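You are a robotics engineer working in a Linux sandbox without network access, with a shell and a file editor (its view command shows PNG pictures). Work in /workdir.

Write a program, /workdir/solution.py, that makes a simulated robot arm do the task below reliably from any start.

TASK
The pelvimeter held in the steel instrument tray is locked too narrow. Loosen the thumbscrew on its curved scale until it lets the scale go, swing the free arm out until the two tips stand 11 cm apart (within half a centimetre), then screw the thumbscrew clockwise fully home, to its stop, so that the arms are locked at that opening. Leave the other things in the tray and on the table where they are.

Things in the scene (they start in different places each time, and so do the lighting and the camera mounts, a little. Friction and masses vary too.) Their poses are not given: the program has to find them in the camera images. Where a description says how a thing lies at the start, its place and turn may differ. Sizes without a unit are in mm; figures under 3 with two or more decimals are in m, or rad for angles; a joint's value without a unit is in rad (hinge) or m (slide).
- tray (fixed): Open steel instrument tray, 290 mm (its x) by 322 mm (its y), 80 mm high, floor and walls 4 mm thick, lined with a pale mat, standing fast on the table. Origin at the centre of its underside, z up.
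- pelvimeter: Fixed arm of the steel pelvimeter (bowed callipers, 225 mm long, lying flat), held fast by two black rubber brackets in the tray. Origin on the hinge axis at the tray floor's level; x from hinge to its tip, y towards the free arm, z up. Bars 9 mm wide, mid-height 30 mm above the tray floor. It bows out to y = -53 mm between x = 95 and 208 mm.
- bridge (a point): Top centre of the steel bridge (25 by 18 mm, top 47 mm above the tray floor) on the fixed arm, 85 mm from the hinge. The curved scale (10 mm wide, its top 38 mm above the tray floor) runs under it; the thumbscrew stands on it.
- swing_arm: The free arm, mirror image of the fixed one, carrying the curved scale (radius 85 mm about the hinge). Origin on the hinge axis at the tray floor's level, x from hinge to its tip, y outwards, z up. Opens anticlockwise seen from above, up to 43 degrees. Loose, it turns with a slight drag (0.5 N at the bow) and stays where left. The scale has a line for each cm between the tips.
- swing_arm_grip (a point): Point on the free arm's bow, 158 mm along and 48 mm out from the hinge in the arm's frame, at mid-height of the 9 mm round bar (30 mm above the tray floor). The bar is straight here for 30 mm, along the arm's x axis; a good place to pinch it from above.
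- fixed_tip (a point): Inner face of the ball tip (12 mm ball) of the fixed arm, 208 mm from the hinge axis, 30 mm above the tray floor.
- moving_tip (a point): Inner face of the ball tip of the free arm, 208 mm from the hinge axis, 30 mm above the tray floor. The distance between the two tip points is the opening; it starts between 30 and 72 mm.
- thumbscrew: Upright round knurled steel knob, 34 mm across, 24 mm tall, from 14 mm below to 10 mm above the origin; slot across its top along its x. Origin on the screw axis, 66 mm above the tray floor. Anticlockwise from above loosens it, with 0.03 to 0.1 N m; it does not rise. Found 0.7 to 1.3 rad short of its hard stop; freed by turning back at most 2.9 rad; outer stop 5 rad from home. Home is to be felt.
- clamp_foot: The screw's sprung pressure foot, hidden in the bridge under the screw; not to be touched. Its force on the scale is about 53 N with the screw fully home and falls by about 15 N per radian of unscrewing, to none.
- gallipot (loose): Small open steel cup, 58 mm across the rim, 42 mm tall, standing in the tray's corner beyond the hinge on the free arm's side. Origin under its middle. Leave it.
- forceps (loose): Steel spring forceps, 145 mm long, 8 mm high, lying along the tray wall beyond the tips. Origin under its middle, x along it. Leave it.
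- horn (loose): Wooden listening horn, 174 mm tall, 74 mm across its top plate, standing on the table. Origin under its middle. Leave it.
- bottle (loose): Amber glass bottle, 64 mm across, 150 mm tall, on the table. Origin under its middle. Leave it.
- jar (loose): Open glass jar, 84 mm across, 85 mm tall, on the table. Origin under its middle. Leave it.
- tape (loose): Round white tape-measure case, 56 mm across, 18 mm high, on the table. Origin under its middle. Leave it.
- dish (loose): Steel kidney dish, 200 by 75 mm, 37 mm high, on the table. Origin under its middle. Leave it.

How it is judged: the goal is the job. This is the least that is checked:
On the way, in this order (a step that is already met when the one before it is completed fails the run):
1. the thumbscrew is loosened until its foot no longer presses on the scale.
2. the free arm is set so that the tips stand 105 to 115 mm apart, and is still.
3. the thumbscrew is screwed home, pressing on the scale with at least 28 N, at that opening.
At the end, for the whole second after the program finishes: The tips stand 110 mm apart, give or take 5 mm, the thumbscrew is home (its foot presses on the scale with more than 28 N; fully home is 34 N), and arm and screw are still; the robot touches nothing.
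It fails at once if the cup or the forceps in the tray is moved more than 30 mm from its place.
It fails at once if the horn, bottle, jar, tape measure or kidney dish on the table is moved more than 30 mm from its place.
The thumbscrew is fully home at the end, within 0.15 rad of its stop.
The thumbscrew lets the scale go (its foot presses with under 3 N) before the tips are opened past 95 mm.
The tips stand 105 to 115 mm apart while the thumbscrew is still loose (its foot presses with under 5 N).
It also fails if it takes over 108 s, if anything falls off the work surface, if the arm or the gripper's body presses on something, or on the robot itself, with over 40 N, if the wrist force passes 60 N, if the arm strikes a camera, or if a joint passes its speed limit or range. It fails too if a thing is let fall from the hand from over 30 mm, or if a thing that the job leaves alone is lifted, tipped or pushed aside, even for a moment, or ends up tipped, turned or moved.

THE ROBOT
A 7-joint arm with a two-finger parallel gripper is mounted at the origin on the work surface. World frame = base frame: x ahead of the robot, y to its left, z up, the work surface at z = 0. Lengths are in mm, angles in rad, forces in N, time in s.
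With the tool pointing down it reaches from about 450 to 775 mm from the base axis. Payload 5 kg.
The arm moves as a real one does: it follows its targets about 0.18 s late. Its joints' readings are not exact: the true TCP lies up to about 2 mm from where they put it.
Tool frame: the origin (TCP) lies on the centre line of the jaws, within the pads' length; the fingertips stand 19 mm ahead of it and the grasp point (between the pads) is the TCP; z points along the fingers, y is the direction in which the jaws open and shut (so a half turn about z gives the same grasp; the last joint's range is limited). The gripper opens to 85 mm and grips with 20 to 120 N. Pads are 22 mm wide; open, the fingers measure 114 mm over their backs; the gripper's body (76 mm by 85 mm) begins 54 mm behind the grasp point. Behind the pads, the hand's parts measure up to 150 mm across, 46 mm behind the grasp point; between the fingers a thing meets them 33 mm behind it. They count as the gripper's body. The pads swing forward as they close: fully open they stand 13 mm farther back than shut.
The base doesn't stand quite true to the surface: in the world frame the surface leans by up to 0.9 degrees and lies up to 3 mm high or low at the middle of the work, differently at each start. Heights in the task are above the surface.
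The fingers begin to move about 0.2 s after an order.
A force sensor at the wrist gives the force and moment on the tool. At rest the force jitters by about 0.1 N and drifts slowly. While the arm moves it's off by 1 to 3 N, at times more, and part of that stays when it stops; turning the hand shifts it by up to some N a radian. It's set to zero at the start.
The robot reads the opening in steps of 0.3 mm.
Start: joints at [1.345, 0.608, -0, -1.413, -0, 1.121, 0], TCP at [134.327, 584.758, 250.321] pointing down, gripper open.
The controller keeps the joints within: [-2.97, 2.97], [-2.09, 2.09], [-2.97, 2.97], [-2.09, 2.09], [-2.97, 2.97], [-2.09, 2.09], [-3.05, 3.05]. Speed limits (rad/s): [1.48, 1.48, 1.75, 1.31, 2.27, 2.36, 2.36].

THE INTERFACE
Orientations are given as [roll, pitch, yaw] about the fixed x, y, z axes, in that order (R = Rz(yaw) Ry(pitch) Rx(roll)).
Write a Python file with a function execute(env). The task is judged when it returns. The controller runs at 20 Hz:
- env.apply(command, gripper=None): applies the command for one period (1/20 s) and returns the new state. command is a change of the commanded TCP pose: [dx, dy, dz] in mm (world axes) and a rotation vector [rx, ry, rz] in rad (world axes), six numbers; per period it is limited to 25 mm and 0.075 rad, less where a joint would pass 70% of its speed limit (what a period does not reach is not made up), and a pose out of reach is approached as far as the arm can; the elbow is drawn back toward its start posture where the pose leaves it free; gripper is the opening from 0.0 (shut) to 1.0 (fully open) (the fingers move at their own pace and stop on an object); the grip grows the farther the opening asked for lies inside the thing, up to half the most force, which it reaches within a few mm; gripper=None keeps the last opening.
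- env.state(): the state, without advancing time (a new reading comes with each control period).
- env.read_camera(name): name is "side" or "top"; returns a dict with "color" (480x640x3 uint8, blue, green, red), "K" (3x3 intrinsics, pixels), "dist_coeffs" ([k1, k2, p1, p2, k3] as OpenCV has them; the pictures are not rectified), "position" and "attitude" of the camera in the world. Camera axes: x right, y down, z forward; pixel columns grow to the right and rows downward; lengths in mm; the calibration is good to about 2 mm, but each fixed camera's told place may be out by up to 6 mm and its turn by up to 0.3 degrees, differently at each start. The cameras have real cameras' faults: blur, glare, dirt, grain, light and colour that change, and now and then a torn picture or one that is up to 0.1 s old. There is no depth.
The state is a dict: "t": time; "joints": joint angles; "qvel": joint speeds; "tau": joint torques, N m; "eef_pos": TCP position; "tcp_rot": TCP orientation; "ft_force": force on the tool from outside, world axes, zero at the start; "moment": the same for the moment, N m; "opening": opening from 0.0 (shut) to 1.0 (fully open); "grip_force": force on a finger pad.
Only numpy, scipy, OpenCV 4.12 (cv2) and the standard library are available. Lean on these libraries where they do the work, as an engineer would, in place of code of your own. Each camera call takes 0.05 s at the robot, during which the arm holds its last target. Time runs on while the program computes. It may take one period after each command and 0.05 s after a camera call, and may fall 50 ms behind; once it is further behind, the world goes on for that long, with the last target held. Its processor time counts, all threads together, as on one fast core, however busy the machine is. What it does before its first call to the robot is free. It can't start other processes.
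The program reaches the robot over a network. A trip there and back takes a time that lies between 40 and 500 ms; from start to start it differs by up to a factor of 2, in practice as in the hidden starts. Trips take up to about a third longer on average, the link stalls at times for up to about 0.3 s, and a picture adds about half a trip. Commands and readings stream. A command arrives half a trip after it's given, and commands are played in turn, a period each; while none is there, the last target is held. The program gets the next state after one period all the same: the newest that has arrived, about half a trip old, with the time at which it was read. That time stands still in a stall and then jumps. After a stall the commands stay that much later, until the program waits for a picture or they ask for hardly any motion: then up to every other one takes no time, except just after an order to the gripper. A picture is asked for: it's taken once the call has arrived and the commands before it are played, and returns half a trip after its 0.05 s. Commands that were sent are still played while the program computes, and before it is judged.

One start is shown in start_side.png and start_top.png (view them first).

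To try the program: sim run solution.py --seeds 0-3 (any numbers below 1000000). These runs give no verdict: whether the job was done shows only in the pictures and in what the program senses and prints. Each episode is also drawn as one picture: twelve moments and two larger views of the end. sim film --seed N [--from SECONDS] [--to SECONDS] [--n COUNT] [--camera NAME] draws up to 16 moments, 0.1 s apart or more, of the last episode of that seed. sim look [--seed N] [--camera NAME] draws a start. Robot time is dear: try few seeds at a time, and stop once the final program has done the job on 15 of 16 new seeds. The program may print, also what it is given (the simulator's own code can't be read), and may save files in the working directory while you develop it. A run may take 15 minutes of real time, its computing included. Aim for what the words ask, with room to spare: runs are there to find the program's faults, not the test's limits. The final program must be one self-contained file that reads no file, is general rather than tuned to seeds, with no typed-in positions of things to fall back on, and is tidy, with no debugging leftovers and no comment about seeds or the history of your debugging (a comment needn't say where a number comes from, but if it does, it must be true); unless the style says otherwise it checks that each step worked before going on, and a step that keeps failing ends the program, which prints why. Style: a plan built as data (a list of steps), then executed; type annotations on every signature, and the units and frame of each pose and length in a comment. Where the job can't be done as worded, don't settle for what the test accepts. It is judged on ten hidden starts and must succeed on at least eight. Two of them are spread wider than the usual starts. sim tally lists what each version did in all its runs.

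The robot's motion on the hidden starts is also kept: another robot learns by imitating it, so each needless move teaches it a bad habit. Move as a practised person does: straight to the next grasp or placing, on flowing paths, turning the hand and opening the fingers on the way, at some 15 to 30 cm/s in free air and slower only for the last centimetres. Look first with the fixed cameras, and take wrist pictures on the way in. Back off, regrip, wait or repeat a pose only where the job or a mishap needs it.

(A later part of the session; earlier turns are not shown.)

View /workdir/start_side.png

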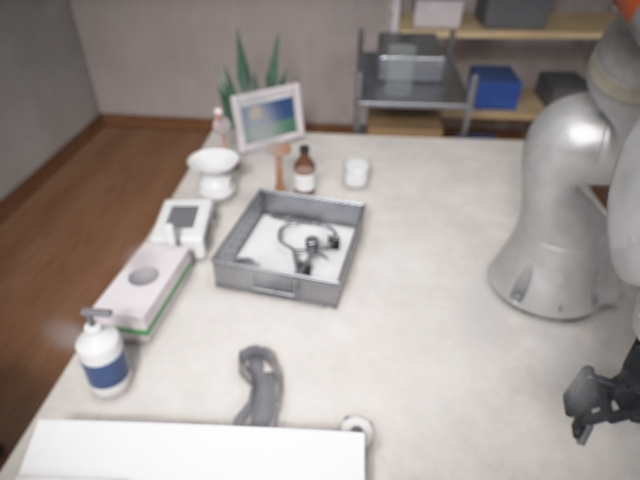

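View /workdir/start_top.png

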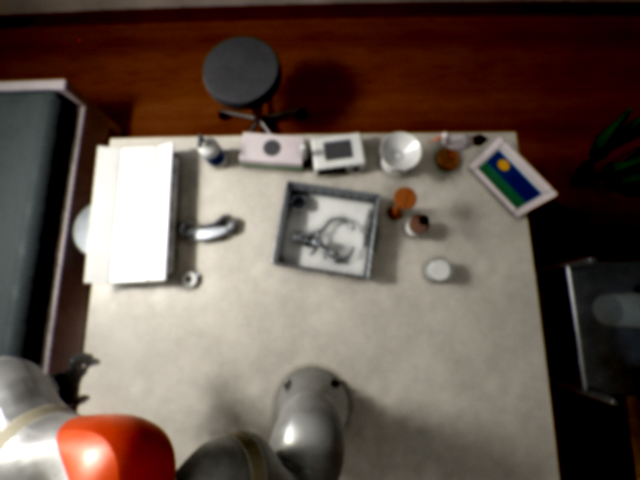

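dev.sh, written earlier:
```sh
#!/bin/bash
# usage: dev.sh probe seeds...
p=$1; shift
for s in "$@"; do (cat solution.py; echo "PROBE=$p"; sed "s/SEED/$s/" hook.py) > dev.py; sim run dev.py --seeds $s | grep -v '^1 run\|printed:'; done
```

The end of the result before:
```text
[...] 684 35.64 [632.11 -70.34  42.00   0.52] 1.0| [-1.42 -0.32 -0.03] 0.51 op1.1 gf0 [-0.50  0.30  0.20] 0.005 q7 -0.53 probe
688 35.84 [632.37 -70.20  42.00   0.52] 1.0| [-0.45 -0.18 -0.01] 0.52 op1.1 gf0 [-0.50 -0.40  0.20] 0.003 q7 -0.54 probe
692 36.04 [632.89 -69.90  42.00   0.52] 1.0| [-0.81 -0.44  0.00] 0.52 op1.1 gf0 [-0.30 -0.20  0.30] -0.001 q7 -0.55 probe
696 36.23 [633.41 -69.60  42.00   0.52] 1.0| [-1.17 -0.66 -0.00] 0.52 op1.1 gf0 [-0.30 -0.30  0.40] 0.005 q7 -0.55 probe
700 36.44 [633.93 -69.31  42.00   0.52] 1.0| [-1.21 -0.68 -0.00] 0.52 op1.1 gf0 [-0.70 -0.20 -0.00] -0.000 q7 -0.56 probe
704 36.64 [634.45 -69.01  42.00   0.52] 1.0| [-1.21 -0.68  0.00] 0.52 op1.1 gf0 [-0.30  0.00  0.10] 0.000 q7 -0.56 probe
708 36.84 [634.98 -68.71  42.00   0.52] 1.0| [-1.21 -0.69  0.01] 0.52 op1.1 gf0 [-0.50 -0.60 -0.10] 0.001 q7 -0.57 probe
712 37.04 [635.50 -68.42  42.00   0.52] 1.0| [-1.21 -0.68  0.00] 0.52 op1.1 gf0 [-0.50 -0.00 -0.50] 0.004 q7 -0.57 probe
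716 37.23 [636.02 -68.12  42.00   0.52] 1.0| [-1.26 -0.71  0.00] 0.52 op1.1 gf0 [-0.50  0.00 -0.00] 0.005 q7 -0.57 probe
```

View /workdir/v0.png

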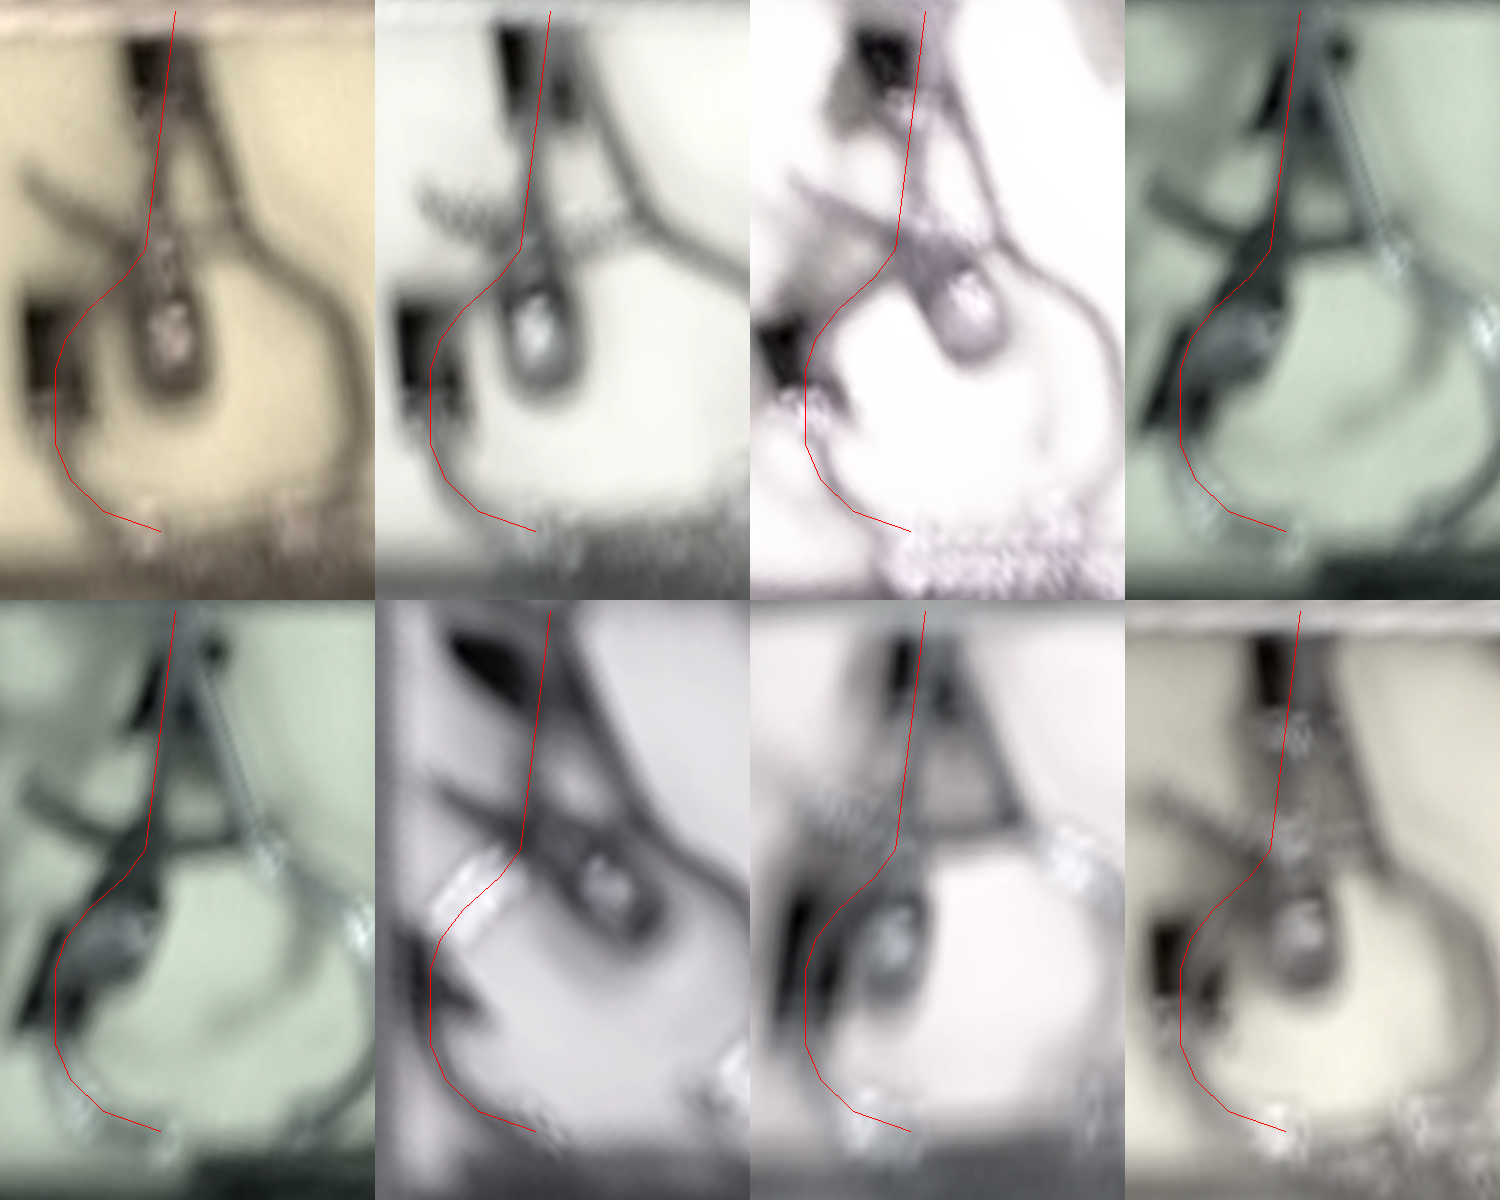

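```bash
cd /workdir; ./dev.sh 1 6 12 16 18 19 26 27 31 | grep -v 'drawn\|ReachKn 5\|Done'
```

```text
seed 6: ran (38.52 s, 0.64 s of it while the program computed)
  peaks (forces smoothed over 0.04 s; joint_speed as a share of its limit): {'wrist_N': 20.98, 'joint_speed': 0.53}
    Look 0.0 ReachKn 4.9 FeelKno 7.7 Grip 8.2 Unscrew 11.2 Release 11.7 ReachBo 13.6 Grip 14.4 Swing 15.7 Release 16.2 ReachKn 18.2 Grip 18.8 ScrewHo 23.8 Release 24.4 Withdra 25.2
    peak {'FeelKnob': 24, 'Grip': 14, 'Unscrew': 18, 'Release': 17, 'ScrewHome': 20} Mz 0.92 q7 -1.95 2.03 q4 -1.99
    look err [ 6.2 -1.4] feel err [ 0.4 -0.5] knob [439.  78.] yaw -90.3 th0 19.4 home -1.38
    tips outward err fixed 1.13 moving 0.19  => gap 111.3 f 0.8
seed 12: ran (37.56 s, 0.68 s of it while the program computed)
  peaks (forces smoothed over 0.04 s; joint_speed as a share of its limit): {'wrist_N': 13.99, 'joint_speed': 0.55}
    peak {'FeelKnob': 14, 'Grip': 10, 'Unscrew': 13, 'Release': 10, 'ScrewHome': 15} Mz 0.73 q7 -1.95 1.90 q4 -1.88
    look err [-6.   2.8] feel err [ 0.1 -0.1] knob [481.  94.] yaw -103.2 th0 14.0 home -1.11
    tips outward err fixed 0.16 moving 0.31  => gap 110.5 f 0.7
seed 16: ran (37.71 s, 0.5 s of it while the program computed)
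  peaks (forces smoothed over 0.04 s; joint_speed as a share of its limit): {'wrist_N': 30.18, 'joint_speed': 0.55}
    peak {'FeelKnob': 18, 'Grip': 12, 'Unscrew': 30, 'Release': 29, 'ScrewHome': 22} Mz 0.73 q7 -2.06 1.67 q4 -1.94
    look err [ -5.5 -11.8] feel err [ 0.5 -1.9] knob [468. -16.] yaw -93.3 th0 16.1 home -0.99
    tips outward err fixed 0.06 moving 0.13  => gap 110.2 f 1.6
seed 18: ran (40.4 s, 0.53 s of it while the program computed)
  peaks (forces smoothed over 0.04 s; joint_speed as a share of its limit): {'wrist_N': 20.24, 'joint_speed': 0.53}
    peak {'FeelKnob': 6, 'Grip': 10, 'Unscrew': 21, 'Release': 10, 'Swing': 6, 'ScrewHome': 14} Mz 0.67 q7 -2.03 1.95 q4 -1.97
    look err [-3.9  6.4] feel err [-0.3  0.6] knob [456.   4.] yaw -93.2 th0 19.3 home -1.33
    tips outward err fixed 0.13 moving 0.31  => gap 110.4 f 1.0
seed 19: ran (38.24 s, 0.37 s of it while the program computed)
  peaks (forces smoothed over 0.04 s; joint_speed as a share of its limit): {'wrist_N': 20.77, 'joint_speed': 0.54}
    peak {'FeelKnob': 19, 'Grip': 10, 'Unscrew': 15, 'Release': 14, 'Swing': 6, 'ScrewHome': 12} Mz 0.78 q7 -1.91 2.26 q4 -1.73
    look err [6.6 1. ] feel err [-0.5 -1.3] knob [531.  25.] yaw -137.6 th0 11.3 home -1.35
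    tips outward err fixed 1.28 moving 0.41  => gap 111.6 f 0.7
seed 26: ran (40.26 s, 0.54 s of it while the program computed)
  peaks (forces smoothed over 0.04 s; joint_speed as a share of its limit): {'wrist_N': 16.99, 'joint_speed': 0.55}
    peak {'FeelKnob': 17, 'Grip': 8, 'Unscrew': 12, 'Release': 8, 'ScrewHome': 10} Mz 0.66 q7 -2.07 2.21 q4 -1.64
    look err [-6.9  1.1] feel err [-0.1  0.1] knob [564.  44.] yaw -88.3 th0 16.9 home -1.31
    tips outward err fixed 1.80 moving 0.03  => gap 111.8 f 1.5
seed 27: ran (37.58 s, 0.48 s of it while the program computed)
  peaks (forces smoothed over 0.04 s; joint_speed as a share of its limit): {'wrist_N': 20.1, 'joint_speed': 0.54}
    Look 0.0 ReachKn 4.8 FeelKno 7.5 Grip 8.0 Unscrew 11.0 Release 11.4 ReachBo 13.4 Grip 14.1 Swing 15.4 Release 15.8 ReachKn 17.8 Grip 18.3 ScrewHo 23.4 Release 24.0 Withdra 24.8
    peak {'FeelKnob': 20, 'Grip': 7, 'Unscrew': 18, 'Release': 17, 'Swing': 6, 'ScrewHome': 11} Mz 0.80 q7 -1.97 2.36 q4 -1.61
    look err [ 5.9 -3.4] feel err [ 0.2 -1.3] knob [556. 123.] yaw -109.9 th0 19.6 home -1.44
    tips outward err fixed -0.70 moving 0.42  => gap 109.7 f 0.2
seed 31: ran (40.85 s, 0.53 s of it while the program computed)
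  peaks (forces smoothed over 0.04 s; joint_speed as a share of its limit): {'wrist_N': 24.99, 'joint_speed': 0.53}
    peak {'FeelKnob': 26, 'Grip': 11, 'Unscrew': 20, 'Release': 20, 'Swing': 10, 'ScrewHome': 16} Mz 0.73 q7 -1.98 1.73 q4 -1.93
    look err [ 3.1 -6. ] feel err [ 0.3 -1.1] knob [464. -46.] yaw -106.1 th0 15.5 home -1.02
    tips outward err fixed 1.89 moving 0.25  => gap 112.1 f 0.9
```

```bash
cd /workdir; cat > ev.py <<'E'
import pickle,glob,re,numpy as np,solution as S,cv2
from scipy.ndimage import map_coordinates
np.set_printoptions(precision=2,suppress=True,linewidth=200)
class Env:
    def __init__(s,sh): s.sh=sh
    def read_camera(s,n): return [c for c in s.sh if c['name']==n][-1]
def cases(both=True):
    for f in sorted(glob.glob('runs/res_*.pkl')):
        k=int(re.findall(r'\d+',f)[0]); r=pickle.load(open(f,'rb'))
        if 'out' not in r: continue
        m=r['marks'][-1]; yaw=m[3]-(r['out'][0]-(r['KNOB'][1]+10.6))/124
        sets=[r['shots']]+([pickle.load(open(f'data/g{k}.pkl','rb'))[:2]] if k<32 and both else [])
        for sh in sets: yield k,S.View(Env(sh),'side'),S.View(Env(sh),'top'),m[2],yaw
def walls(v,p,ax_sg,sig=0.6,pw=.5,lim=.04):
    eye=np.r_[S.turned(v.eye[:2]-p[:2],-p[2]),v.eye[2]]; g=cv2.GaussianBlur(v.grey,(0,0),sig); out=[]
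    A=np.radians(np.arange(-3.5,3.51,.04))
    for ax,sg in ax_sg:
        h,o=S.TRAY_HALF[ax],S.TRAY_HALF[1-ax]
        k=80/eye[2]; foot=sg*h+(eye[ax]-sg*h)*k
        d=np.arange(min(foot,sg*h)-14,max(foot,sg*h)+14,1.); sh=eye[1-ax]*k
        t=np.arange(max(-o,-o*(1-k)+sh)+8,min(o,o*(1-k)+sh)-8,2.)
        P=np.zeros((len(d),len(t),3));P[...,ax]=d[:,None];P[...,1-ax]=t;P[...,2]=80
        uv=v.project_tray(p,P.reshape(-1,3)).reshape(len(d),len(t),2)
        im=map_coordinates(g,[uv[...,1],uv[...,0]],order=3,prefilter=False)
        gr=np.tanh(np.gradient(im,axis=0)/lim)
        F=np.fft.rfft(gr*np.hanning(len(d))[:,None]**.5,256,axis=0); w=2*np.pi*np.fft.rfftfreq(256)[:60];F=F[:60]*w[:,None]**pw
        Sx=(np.abs((F[None]*np.exp(1j*A[:,None,None]*w[None,:,None]*(t-t.mean()))).sum(2))**2).sum(1)
        out.append(A[Sx.argmax()]*(1 if ax==1 else -1)+p[2])
    return out
if __name__=='__main__':
  import tray1
  Y=[];Pz=[]
  for k,side,top,K,yaw in cases():
    ms=[(side.slide(p),top.slide(p)) for p in S.rim_candidates([side,top])]
    (ps,a),(pt,b)=max(ms,key=lambda m:m[0][1]+m[1][1])
    W=[(1,-1),(1,1),(0,-1),(0,1)]
    y=[ps[2],*walls(side,ps,W),*walls(top,pt,W)]
    kn=lambda p:p[:2]+S.turned(S.HINGE_IN_TRAY+S.KNOB,p[2])-K
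    ps[2]=pt[2]=np.mean(y[1:]); ps=side.slide(ps,4)[0]; pt=top.slide(pt,4)[0]; pp=[kn(ps),kn(pt)]
    for v,p in((side,ps),(top,pt)):
        c=dict(g=v.grey,position=v.eye,K=v.matrix,dist_coeffs=v.radial,attitude=S.Rotation.from_matrix(v.axes).as_euler('xyz'))
        q=tray1.refine(c,[p[0],p[1],p[2]+np.pi/2])[0]; q[2]-=np.pi/2; y.append(q[2]); pp.append(kn(q))
    e=np.degrees((np.array(y)-yaw+np.pi)%(2*np.pi)-np.pi);Y.append(e);Pz.append(np.ravel(pp));print(k,e,Pz[-1].round(0),round(a,2),round(b,2))
  print(np.mean(Y,0),np.std(Y,0),np.mean(Pz,0),np.std(Pz,0),sep='\n');pickle.dump((Y,Pz),open('ev.pkl','wb'))
  Y=np.array(Y)
  for idx in([1,2],[1,2,3,4],range(1,9),[9,10],range(1,11),range(5,9)): print(idx,Y[:,idx].mean(),Y[:,idx].mean(1).std(),np.median(Y[:,idx],1).std())
E
OPENBLAS_NUM_THREADS=1 python3 ev.py; python3 show.py runs/log_16.pkl 128 215 2
```

```text
0 [-0.11  0.19  0.27  0.83  0.19 -0.45  0.39 -0.01  0.87 -0.04  0.58] [  1.   7.   8. -17.   2.   9.  10. -18.] 0.58 0.45
0 [-0.11  0.19  0.27  0.79  0.19 -0.45  0.43  0.03  0.87 -0.02  0.56] [  1.   7.   8. -17.   1.   9.  11. -18.] 0.58 0.45
1 [ 0.49  0.27  0.51  1.07  2.07 -0.01  0.75 -1.69  2.15  0.5   0.28] [ -3.   1. -14.   6.  -4.  10. -11.   5.] 0.5 0.49
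1 [ 0.49  0.31  0.51  1.07  1.99 -0.01  0.71 -1.69  2.15  0.51  0.27] [ -3.   2. -14.   6.  -4.  11. -11.   5.] 0.5 0.49
11 [ 1.14  1.28  0.88  0.36 -0.08 -0.    2.88  0.68  0.28  0.35  0.06] [ -2.  11. -16. -21.   5.  11. -14. -19.] 0.33 0.47
11 [-0.86 -0.04  0.8   0.24 -0.36 -0.72  2.32 -0.4  -0.36  0.31 -0.04] [ -1.   8. -16. -20.   4.  11. -13. -19.] 0.32 0.44
12 [-0.75  0.75  0.83  0.03 -0.29 -0.29  0.03  0.87 -0.97  0.42 -0.01] [  2.   5. -17.  -9.  -1.   3. -16. -13.] 0.4 0.4
12 [-0.75  0.71  0.83  0.07 -0.37 -0.29  0.03  0.95 -0.89  0.41  0.05] [  2.   5. -17.  -9.  -1.   3. -17. -13.] 0.4 0.4
16 [-0.68 -0.02  0.5   0.34  0.42  0.14  0.5   0.22 -0.98  0.41  0.09] [  6.  -8. -20. -26.   6. -15. -17. -23.] 0.49 0.44
16 [-0.68  0.02  0.46  0.34  0.46  0.02  0.54  0.14 -0.66  0.36  0.01] [  6.  -8. -20. -26.   7. -15. -17. -23.] 0.49 0.44
18 [-0.72 -0.02  0.18 -1.06 -0.9  -0.3   0.5  -0.54 -1.38  0.14  0.17] [ -0.  19. -10. -15.   3.  17.  -0. -14.] 0.46 0.5
18 [-0.72 -0.02  0.18 -1.06 -0.86 -0.38  0.5  -0.54 -1.34  0.14  0.09] [ -0.  19. -10. -15.   3.  17.  -0. -16.] 0.46 0.49
19 [ 0.16 -0.06  0.46  0.3   0.26  0.14  0.58 -0.14  1.34  0.13  0.1 ] [  7.   3.  -1. -12.   7.  -4.  -8.  -2.] 0.6 0.32
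19 [ 0.16 -0.06  0.42  0.3   0.26  0.14  0.58 -0.1   1.3   0.12  0.04] [  7.   3.  -1. -12.   7.  -4.  -9.  -4.] 0.6 0.32
2 [ 0.19  0.01 -0.15  0.49  0.61  0.21  1.61 -0.19  3.01 -0.05  0.12] [  7.  11.   2. -11.   5.   6.  10.  -1.] 0.54 0.37
2 [ 0.19 -0.03 -0.15  0.49  0.61  0.25  1.61 -0.07  2.97 -0.05  0.32] [  7.  11.   2. -11.   5.   6.  -2. -13.] 0.55 0.36
26 [-0.85  0.65  0.93  0.45  0.45 -0.43  1.49 -0.39  0.17  0.59  0.37] [ -0.  15. -17. -22.   0.  17. -10. -19.] 0.39 0.5
26 [-0.85  0.65  0.93  0.45  0.45 -0.43  1.53 -0.35  0.21  0.58  0.35] [ -0.  15. -17. -22.   0.  17. -10. -19.] 0.39 0.5
27 [-0.44 -0.1   0.18 -0.18 -0.66 -0.54 -0.3   0.14  0.22 -0.05  0.27] [ -1.   0.  11. -21.  -2.  -4.  20. -22.] 0.49 0.24
27 [-0.44 -0.14  0.18 -0.18 -0.7  -0.54 -0.3   0.14  0.22 -0.08 -0.37] [ -1.   0.  11. -21.  -2.  -4.  18. -26.] 0.49 0.24
3 [-0.23  0.07  0.39 -0.65 -1.25 -1.01  1.75 -0.41  0.31 -0.6   0.3 ] [  0.   5.  -4. -24.  -0.   9.   2. -27.] 0.5 0.47
3 [-0.23 -0.01  0.39 -0.65 -1.17 -1.01  1.75 -0.45  0.35 -0.64  0.28] [  0.   5.  -4. -24.  -0.   9.   3. -27.] 0.5 0.47
31 [-1.04  0.1   0.42 -0.58 -0.46 -1.06  0.62 -0.5  -0.14 -0.14 -0.16] [ -1.  -2.   5. -18.   3.   3.   5. -21.] 0.51 0.43
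31 [-1.04  0.1   0.42 -0.58 -0.5  -1.1   0.82 -0.22 -0.1  -0.13 -0.21] [ -1.  -2.   5. -18.   3.   3.   5. -21.] 0.53 0.43
5 [-1.09  0.49 -0.03  0.61  0.37 -0.79  0.05 -0.19 -0.99 -0.1   0.21] [ -2.  10. -13. -12.  -0.  -0.  -5. -12.] 0.31 0.4
5 [-1.09  0.45 -0.03  0.65  0.33 -0.79  0.05 -0.15 -0.99 -0.1   0.23] [ -2.  10. -13. -12.  -1.  -0.  -5. -12.] 0.31 0.4
6 [ 0.81  0.43  0.47  0.71 -0.37  0.35  0.23  0.43 -1.13  0.53 -0.19] [  0.  -1.  10. -15.  -2.  -4.  14. -18.] 0.41 0.33
6 [ 0.81  0.43  0.47  0.67 -0.37  0.43 -0.01  0.47 -1.13  0.52  0.09] [  0.  -1.  10. -15.  -2.  -4.  13. -18.] 0.41 0.32
9 [1.01 0.59 0.71 1.23 2.19 1.03 0.75 0.27 0.11 0.92 0.78] [  1.  24.  -6. -19.   5.  27.   6. -11.] 0.51 0.36
9 [1.01 0.59 0.71 1.23 2.19 0.91 0.83 0.31 0.15 0.92 0.79] [  1.  24.  -6. -19.   5.  27.   6. -11.] 0.51 0.36
[-0.21  0.26  0.43  0.26  0.15 -0.23  0.77 -0.11  0.19  0.2   0.18]
[0.69 0.33 0.3  0.62 0.92 0.54 0.76 0.58 1.2  0.37 0.26]
[  0.97   6.57  -5.54 -15.67   1.58   5.65  -1.48 -14.96]
[ 3.1   8.09 10.43  7.37  3.25 10.09 10.94  8.44]
[1, 2] 0.3436410375398919 0.2843752876759308 0.2843752876759308
[1, 2, 3, 4] 0.27497437087322324 0.4339549480352205 0.386225127600628
range(1, 9) 0.21364103753988914 0.3630925687760748 0.33477097405132045
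[9, 10] 0.18838720166054365 0.2527341645025645 0.2527341645025645
range(1, 11) 0.20859027036402003 0.3265417801029233 0.28092684451778316
range(5, 9) 0.15230770420655507 0.42603048543620875 0.37552089566264235
128 7.73 [469.27 -19.68  74.00  -1.41] 43.4| [ 0.06 -7.16  0.00] -1.41 op43.4 gf0 [-0.20  0.50 -0.10] -0.005 q7 1.14 FeelKnob
130 7.83 [468.99 -17.96  74.00  -1.41] 43.4| [ 0.96 -8.78  0.00] -1.41 op43.4 gf0 [-0.60  0.60 -0.20] -0.001 q7 1.15 FeelKnob
132 7.92 [468.99 -17.96  74.00  -1.41] 32.3| [ 1.26 -8.63 -0.00] -1.41 op43.4 gf0 [ 0.10  0.30 -0.20] -0.009 q7 1.15 Grip
134 8.03 [468.99 -17.96  74.00  -1.41] 32.3| [ 1.12 -7.13  0.00] -1.41 op43.4 gf0 [-0.20 -0.30 -0.20] -0.014 q7 1.16 Grip
136 8.13 [468.99 -17.96  74.00  -1.41] 32.3| [ 0.60 -3.71 -0.00] -1.41 op43.4 gf0 [-0.30  1.30 -0.40] -0.011 q7 1.17 Grip
138 8.22 [468.99 -17.96  74.00  -1.41] 32.3| [ 0.26 -1.67 -0.00] -1.41 op43.4 gf0 [-0.50  0.60  0.40] -0.015 q7 1.18 Grip
140 8.33 [468.99 -17.96  74.00  -1.41] 32.3| [ 0.09 -0.54 -0.00] -1.41 op41.0 gf0 [-0.80  1.20  0.40] -0.019 q7 1.19 Grip
142 8.43 [468.99 -17.96  74.00  -1.41] 32.3| [ 0.11 -0.27  0.09] -1.41 op32.9 gf33 [-2.20 -1.30  8.10] -0.006 q7 1.19 Grip
144 8.52 [469.00 -18.09  74.00  -1.40] 32.3| [ 0.08 -0.12  0.11] -1.41 op32.9 gf33 [-1.50 -2.30  6.10] 0.004 q7 1.20 Unscrew
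146 8.62 [469.02 -18.18  74.00  -1.37] 32.3| [ 0.06 -0.02  0.12] -1.41 op32.9 gf33 [-1.50 -2.50  6.10] 0.010 q7 1.20 Unscrew
148 8.72 [469.02 -18.23  74.00  -1.31] 32.3| [0.06 0.04 0.12] -1.41 op32.9 gf33 [-1.50 -2.70  5.90] 0.012 q7 1.21 Unscrew
150 8.82 [469.03 -18.27  74.00  -1.21] 32.3| [0.05 0.08 0.11] -1.41 op32.9 gf33 [-1.40 -2.50  6.20] -0.026 q7 1.21 Unscrew
152 8.93 [469.03 -18.28  74.00  -1.08] 32.3| [0.05 0.07 0.11] -1.40 op32.9 gf33 [-1.20 -1.70  6.40] -0.051 q7 1.21 Unscrew
154 9.02 [469.04 -18.29  74.00  -0.95] 32.3| [0.05 0.07 0.11] -1.38 op32.9 gf33 [-0.30  0.20  6.90] -0.078 q7 1.20 Unscrew
156 9.12 [469.08 -18.26  74.00  -0.82] 32.3| [0.09 0.06 0.11] -1.33 op32.9 gf33 [0.50 1.80 6.60] -0.075 q7 1.16 Unscrew
158 9.22 [469.13 -18.22  74.00  -0.69] 32.3| [0.13 0.06 0.11] -1.25 op32.9 gf33 [1.50 3.00 5.40] -0.091 q7 1.10 Unscrew
160 9.32 [469.24 -18.16  74.00  -0.56] 32.3| [0.17 0.06 0.11] -1.14 op32.9 gf33 [3.40 4.20 5.70] -0.069 q7 1.02 Unscrew
162 9.43 [469.38 -18.07  74.00  -0.43] 32.3| [0.17 0.07 0.11] -1.02 op32.9 gf33 [6.10 7.20 3.90] -0.083 q7 0.93 Unscrew
164 9.53 [469.56 -17.94  74.00  -0.30] 32.3| [0.13 0.07 0.13] -0.89 op32.9 gf33 [7.50 8.20 2.80] -0.091 q7 0.83 Unscrew
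166 9.63 [469.74 -17.79  74.00  -0.17] 32.3| [0.09 0.07 0.14] -0.75 op32.9 gf33 [ 8.70 10.00  1.60] -0.079 q7 0.73 Unscrew
168 9.72 [469.91 -17.60  74.00  -0.04] 32.3| [0.04 0.05 0.14] -0.63 op32.9 gf33 [ 7.40 12.50  1.50] -0.090 q7 0.64 Unscrew
170 9.82 [470.07 -17.40  74.00   0.09] 32.3| [0.01 0.04 0.14] -0.50 op32.9 gf34 [ 9.20 13.00  2.20] -0.084 q7 0.54 Unscrew
172 9.93 [470.23 -17.18  74.00   0.22] 32.3| [-0.01  0.04  0.14] -0.37 op32.9 gf34 [ 7.50 14.50  3.70] -0.087 q7 0.44 Unscrew
174 10.03 [470.34 -16.94  74.00   0.35] 32.3| [-0.02  0.02  0.14] -0.24 op32.9 gf34 [ 6.10 15.60  3.90] -0.092 q7 0.34 Unscrew
176 10.12 [470.43 -16.69  74.00   0.48] 32.3| [-0.04  0.01  0.13] -0.11 op32.9 gf34 [ 4.80 16.90  4.60] -0.082 q7 0.23 Unscrew
178 10.22 [470.48 -16.43  74.00   0.61] 32.3| [-0.05 -0.00  0.12] 0.02 op32.9 gf34 [ 1.70 17.30  5.90] -0.100 q7 0.13 Unscrew
180 10.32 [470.50 -16.17  74.00   0.74] 32.3| [-0.03 -0.04  0.12] 0.14 op32.9 gf34 [ 1.20 17.50  8.40] -0.080 q7 0.04 Unscrew
182 10.43 [470.51 -15.91  74.00   0.87] 32.3| [-0.05  0.00  0.10] 0.29 op32.9 gf34 [-2.10 19.40 10.10] -0.091 q7 -0.09 Unscrew
184 10.53 [470.46 -15.62  74.00   1.00] 32.3| [-0.03 -0.06  0.09] 0.41 op32.9 gf34 [-2.80 17.70 12.10] -0.088 q7 -0.18 Unscrew
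186 10.63 [470.40 -15.37  74.00   1.13] 32.3| [-0.04 -0.05  0.08] 0.55 op32.9 gf35 [-5.40 17.70 14.60] -0.092 q7 -0.29 Unscrew
188 10.72 [470.30 -15.13  74.00   1.26] 32.3| [-0.03 -0.08  0.07] 0.67 op32.9 gf35 [-6.70 17.70 16.20] -0.091 q7 -0.39 Unscrew
190 10.82 [470.18 -14.89  74.00   1.39] 32.3| [-0.02 -0.10  0.07] 0.80 op32.9 gf35 [-9.50 17.00 18.30] -0.091 q7 -0.50 Unscrew
192 10.93 [470.02 -14.68  74.00   1.52] 32.3| [-0.01 -0.11  0.07] 0.93 op32.9 gf35 [-11.00  16.40  19.30] -0.096 q7 -0.61 Unscrew
194 11.03 [469.85 -14.49  74.00   1.64] 32.3| [ 0.01 -0.12  0.06] 1.06 op32.9 gf35 [-12.70  13.40  18.90] -0.096 q7 -0.72 Unscrew
196 11.12 [469.65 -14.35  74.00   1.73] 32.3| [ 0.03 -0.12  0.05] 1.18 op32.9 gf35 [-13.90  12.50  21.30] -0.083 q7 -0.82 Unscrew
198 11.23 [469.44 -14.21  74.00   1.78] 32.3| [ 0.01 -0.12  0.05] 1.33 op32.9 gf35 [-14.80  12.30  23.70] -0.074 q7 -0.95 Unscrew
200 11.32 [469.22 -14.09  74.00   1.79] 32.3| [ 0.05 -0.15  0.05] 1.45 op32.9 gf36 [-14.60   9.80  22.50] -0.082 q7 -1.05 Unscrew
202 11.43 [469.00 -14.01  74.00   1.79] 32.3| [ 0.05 -0.17  0.05] 1.57 op32.9 gf36 [-15.20   8.20  23.50] -0.078 q7 -1.16 Unscrew
204 11.53 [469.00 -14.01  74.00   1.79] 56.0| [-0.12 -0.13  0.06] 1.66 op32.9 gf35 [-14.40   6.30  23.20] -0.069 q7 -1.24 Release
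206 11.62 [469.00 -14.01  74.00   1.79] 56.0| [-0.24 -0.02  0.08] 1.73 op32.9 gf35 [-13.70   4.90  21.80] -0.060 q7 -1.31 Release
208 11.72 [469.00 -14.01  74.00   1.79] 56.0| [-0.36 -0.07  0.08] 1.77 op32.9 gf35 [-11.70   2.70  19.70] -0.063 q7 -1.35 Release
210 11.82 [469.00 -14.01  74.00   1.79] 56.0| [-0.43 -0.06  0.09] 1.78 op32.9 gf35 [-9.90  1.40 18.00] -0.062 q7 -1.37 Release
212 11.93 [469.00 -14.01  74.00   1.79] 56.0| [-0.45 -0.05  0.08] 1.79 op34.3 gf0 [-1.20  0.30 -1.60] 0.004 q7 -1.38 Release
214 12.03 [469.00 -14.01  74.77   1.79] 56.0| [ 0.00 -0.01 -0.78] 1.79 op48.7 gf0 [0.10 0.10 0.00] -0.000 q7 -1.39 ReachBow
```

```bash
cd /workdir; cat > ev2.py <<'E'
from ev import *
T=pickle.load(open('trays.pkl','rb'));R=[];ims=[]
for k,side,top,K,yaw in cases(False):
    kn=lambda p:p[:2]+S.turned(S.HINGE_IN_TRAY+S.KNOB,yaw)-K
    c=S.rim_candidates([side,top])[0]
    R.append(np.r_[kn(T[k][1]),kn(T[k][0]),kn(c)]);print(k,R[-1].round())
    p=np.r_[K-S.turned(S.HINGE_IN_TRAY+S.KNOB,yaw),yaw,.25,0,0]
    u,vv=top.project(np.r_[p[:2],40]).astype(int);w=66
    im=cv2.normalize(cv2.resize(top.grey[vv-w:vv+w,u-w:u+w],(396,396),interpolation=cv2.INTER_CUBIC),None,0,255,32).astype(np.uint8);im=cv2.cvtColor(im,8)
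    L=top.labels(p,np.array([u-w,vv-w,u+w,vv+w]),top.faces(p));e=(L!=np.roll(L,1,0))|(L!=np.roll(L,1,1)); im[e]=im[e]*.7+np.array([0,0,70]);cv2.putText(im,str(k),(5,20),0,.7,(255,0,0),2);ims.append(im)
print(np.mean(R,0),np.std(R,0))
cv2.imwrite('v0.png',np.vstack([np.hstack(ims[i:i+5]) for i in(0,5,10)]))
E
python3 ev2.py
```

View /workdir/v0.png

```text
0 [1. 9. 9. 5. 2. 4.]
1 [ -0.   1. -11.   4.  -0.  -1.]
11 [-21.   1. -26. -19. -31. -11.]
12 [-1.  3. -4.  2.  5.  2.]
16 [  7. -15.  -3. -24.   4. -12.]
18 [-2.  3.  1. 10.  4.  3.]
19 [ 7. -4. -5. -3.  3. -2.]
2 [ 5.  7. 11. -0.  8.  7.]
26 [  1.   1. -11.   7.   1.  12.]
27 [ -2.  -4.   1. -10.  -1.  -3.]
3 [-0.  8.  3.  4.  3.  5.]
31 [  3.   3.   7. -13.  -1.  -6.]
5 [-1. -0. -1. -3.  1. -1.]
6 [-2. -4. -9.  1. -4. -1.]
9 [ 6. 20.  3. 10.  3.  7.]
[-0.09  2.02 -2.24 -1.86 -0.34  0.04] [6.47 7.46 9.08 9.85 8.67 6.33]
```

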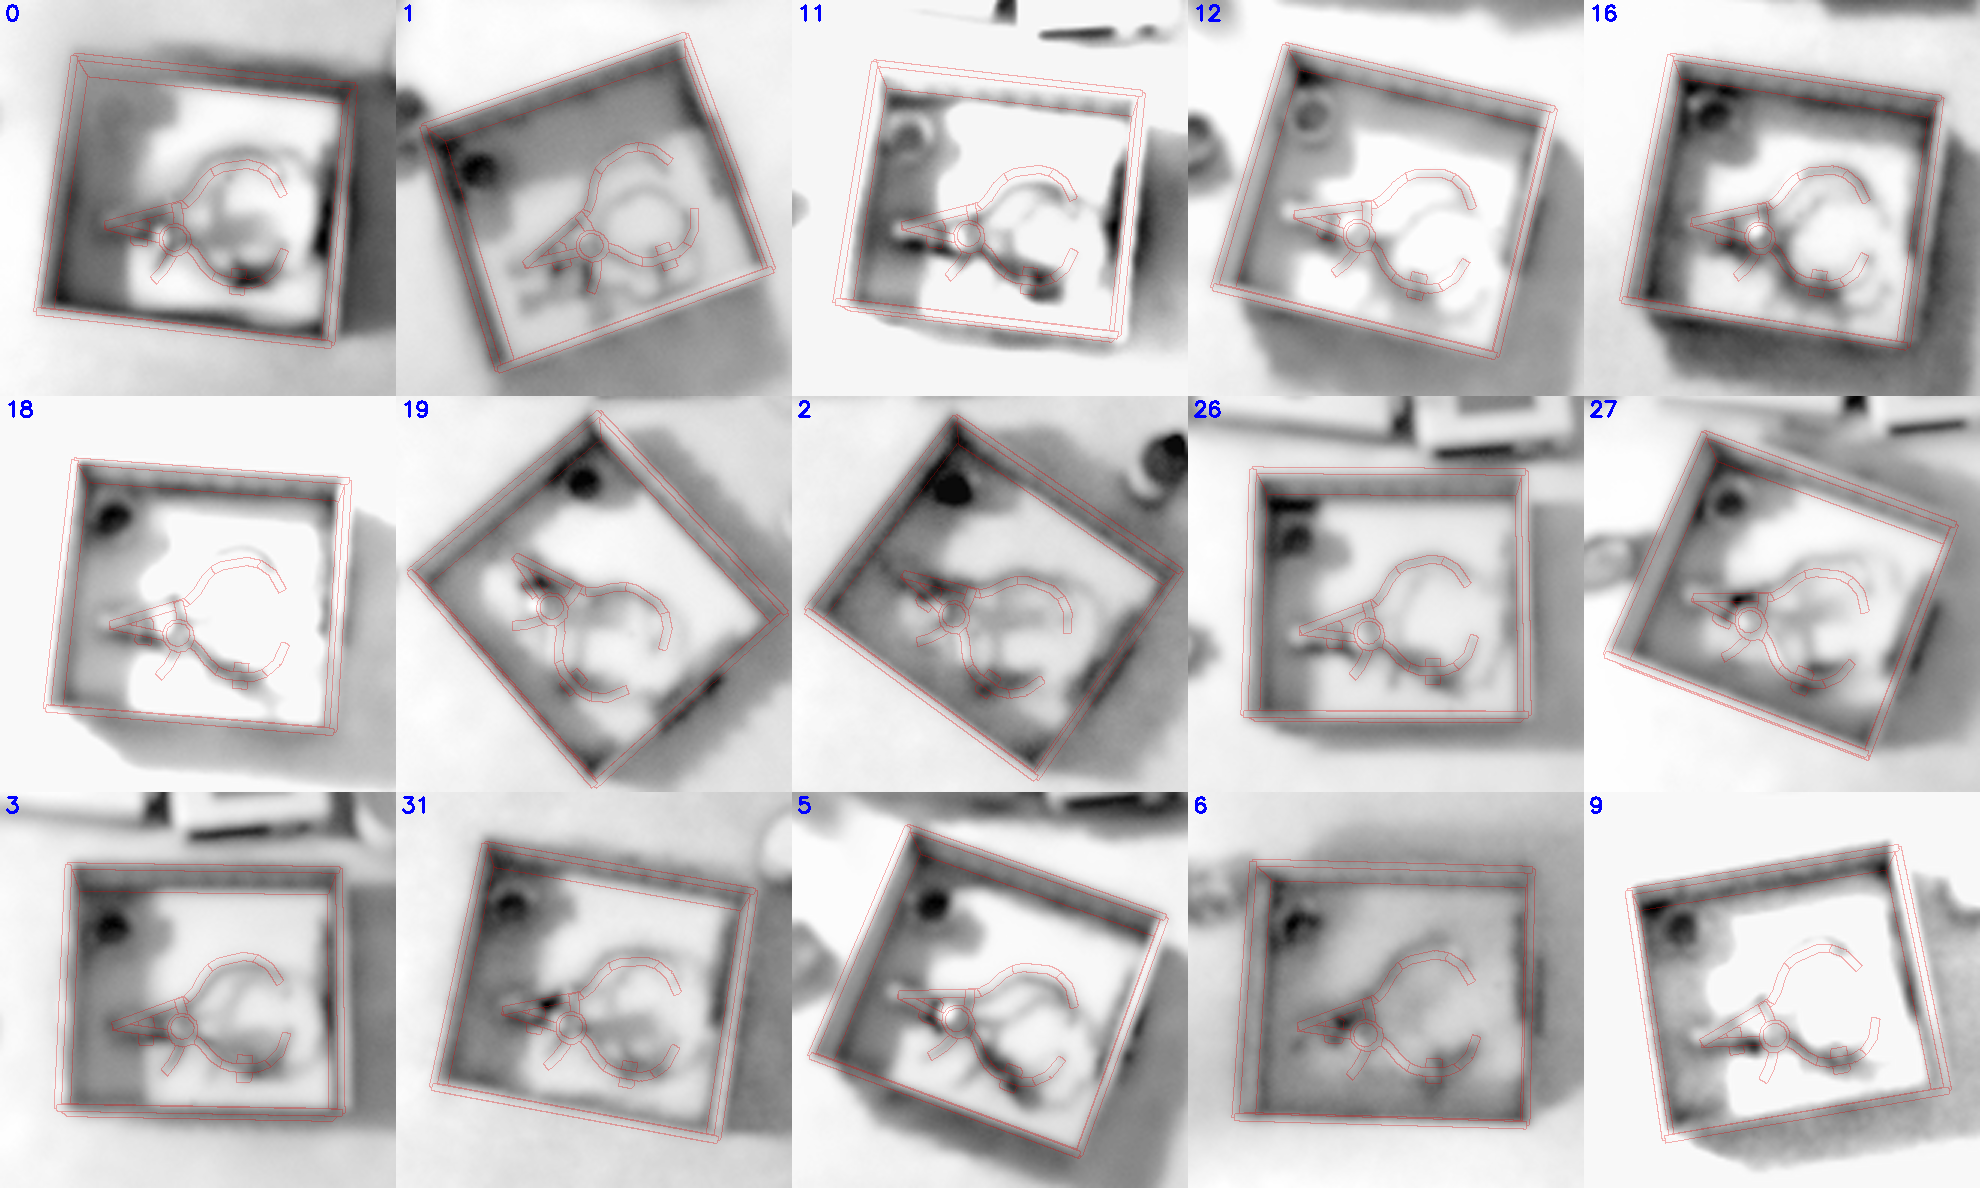

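```bash
cd /workdir; cat > ev3.py <<'E'
from ev import *
C=list(cases(False))
def fit(v,p,mode,eps,reach=8):
    faces=v.faces(p); sh=np.array([f.shade for f in faces])
    if mode=='sil': sh[:]=-1
    if mode=='half': sh[0]=-.7; sh[[i for i,f in enumerate(faces) if f.shade<-1.05]]=-1; 
    if mode=='norim': faces=faces[:-4]; sh=sh[:-4]
    if mode=='silnorim': faces=faces[:-4]; sh=sh[:-4]*0-1
    if mode=='pel': sh[[i for i,f in enumerate(faces) if f.shade>-1.05 or i>=len(faces)-4]]=0; sh[-6:-4]=0 
    e=S.slopes(cv2.GaussianBlur(v.grey,(0,0),.7)); v.edges=e/np.sqrt(cv2.GaussianBlur((e**2).sum(-1),(0,0),3)+eps**2)[...,None]
    box=v.window(p); sc=cv2.matchTemplate(v.crop(box+[-reach,-reach,reach,reach]),v.draw(p,box,faces,sh),cv2.TM_CCORR)
    sc=cv2.resize(sc,None,fx=5,fy=5,interpolation=cv2.INTER_CUBIC); w=(np.array(cv2.minMaxLoc(sc)[3])-2)/5-reach
    c=np.r_[p[:2],40];J=v.project(c+np.eye(3)[:2])-v.project(c); return np.linalg.solve(J.T,w)
for ci,n in((1,'side'),(2,'top')):
  for mode in('typ','sil','half','norim','silnorim','pel'):
    for eps in(.01,.04,1):
      R=np.array([fit(c[ci],np.r_[c[3]-S.turned(S.HINGE_IN_TRAY+S.KNOB,c[4]),c[4],.25,0,0],mode,eps) for c in C])
      print(n,mode,eps,R.mean(0),R.std(0),R.round().astype(int).T.tolist() if eps==.04 else '')
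E
python3 ev3.py
```

```text
side typ 0.01 [1.44 6.38] [3.32 8.06] 
side typ 0.04 [1.69 6.23] [3.21 7.9 ] [[0, -2, 5, 3, 6, 0, 6, 8, 0, -3, 0, -1, -1, 2, 2], [7, 2, 10, 6, -10, 18, 2, 12, 14, 0, 4, -3, 9, -1, 21]]
side typ 1 [1.87 5.81] [3.18 8.07] 
side sil 0.01 [0.77 3.66] [3.96 8.51] 
side sil 0.04 [0.95 3.19] [3.95 8.46] [[0, -3, 5, 1, 6, -1, 7, 8, -1, -4, 0, -3, -6, 3, 2], [9, 5, 10, 5, -13, 9, -1, 12, 2, -2, 6, -12, 0, -2, 20]]
side sil 1 [1.51 3.75] [3.58 9.05] 
side half 0.01 [0.88 5.12] [3.83 8.44] 
side half 0.04 [1.18 4.55] [3.65 7.94] [[0, -3, 4, 1, 7, 0, 7, 8, 0, -4, 0, -2, -4, 2, 2], [7, 4, 10, 6, -10, 15, 0, 12, 6, -1, 5, -7, 3, -2, 21]]
side half 1 [1.68 5.35] [3.31 7.77] 
side norim 0.01 [1.09 3.39] [3.49 7.81] 
side norim 0.04 [1.27 3.14] [3.43 7.75] [[1, -2, 3, 1, 7, -1, 6, 8, 0, -2, -1, -1, -1, -4, 4], [6, 1, 6, 3, -13, 14, -2, 8, 9, -2, 1, -6, 6, -2, 20]]
side norim 1 [1.82 2.73] [3.38 7.74] 
side silnorim 0.01 [-3.16  1.91] [9.68 8.91] 
side silnorim 0.04 [-4.24  1.49] [8.68 8.5 ] [[1, -3, -15, -3, -13, -17, 7, 8, -18, -3, -1, 0, -9, -8, 11], [2, -2, 4, 4, -14, 10, -6, 7, 5, -5, 1, -11, 12, -4, 19]]
side silnorim 1 [-2.13  0.83] [8.61 8.43] 
side pel 0.01 [1.88 1.78] [3.09 7.91] 
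side pel 0.04 [1.88 1.71] [3.06 7.8 ] [[1, -2, 2, 3, 7, 0, 6, 9, 3, -1, 0, -1, -1, 0, 3], [3, -1, -1, 1, -14, 13, 6, 8, 8, -1, -6, -8, 1, -1, 18]]
side pel 1 [2.07 0.96] [3.04 7.82] 
top typ 0.01 [ -4.83 -15.53] [11.1   7.11] 
top typ 0.04 [ -4.82 -15.07] [10.67  7.  ] [[8, -13, -18, -16, -21, -10, -1, 4, -16, 12, -2, 6, -13, 9, -3], [-16, 4, -21, -10, -25, -14, -11, -10, -20, -20, -23, -19, -11, -13, -17]]
top typ 1 [ -4.82 -14.48] [10.    6.89] 
top sil 0.01 [-11.73 -15.92] [11.1   9.09] 
top sil 0.04 [-10.98 -16.99] [10.78  6.19] [[5, -16, -22, -24, -24, -16, -8, 0, -20, -12, -5, 4, -26, 5, -6], [-17, 1, -22, -16, -25, -14, -14, -12, -19, -24, -22, -17, -16, -24, -14]]
top sil 1 [ -8.89 -16.49] [10.38  7.07] 
top half 0.01 [ -7.57 -17.62] [10.96  7.03] 
top half 0.04 [ -7.41 -17.06] [10.29  7.24] [[6, -15, -19, -21, -22, -12, -3, 1, -17, 7, -3, 4, -16, 6, -5], [-17, 2, -21, -13, -25, -15, -12, -12, -20, -30, -23, -18, -15, -22, -15]]
top half 1 [ -6.44 -15.6 ] [9.93 6.99] 
top norim 0.01 [-6.43 -9.08] [9.01 9.16] 
top norim 0.04 [-6.19 -8.79] [8.91 9.1 ] [[7, -12, -16, -16, -18, -9, -7, 4, -15, 2, -1, 12, -14, -5, -4], [3, 5, -19, -9, -25, -10, -2, -10, -21, -17, -3, 1, -11, -16, 2]]
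top norim 1 [-5.36 -7.11] [8.39 8.23] 
top silnorim 0.01 [-7.85 -4.95] [10.36  9.12] 
top silnorim 0.04 [-7.14 -3.25] [9.64 9.4 ] [[4, 9, -17, -14, -18, -12, -12, -2, -17, -3, -1, 10, -21, -5, -7], [4, 8, 1, 10, -3, 2, -5, -13, 2, -21, -2, 3, -16, -20, 2]]
top silnorim 1 [-5.4  -1.02] [8.86 8.47] 
top pel 0.01 [ 0.52 -2.86] [9.16 4.71] 
top pel 0.04 [ 0.48 -3.38] [8.93 4.8 ] [[10, -5, -15, -8, -5, -4, 1, 8, -1, 17, -5, 10, -9, 13, 1], [-2, 8, -9, 1, -8, -2, 1, -6, -2, -12, -7, -3, 1, -7, -1]]
top pel 1 [-0.08 -4.86] [8.67 5.41]
```

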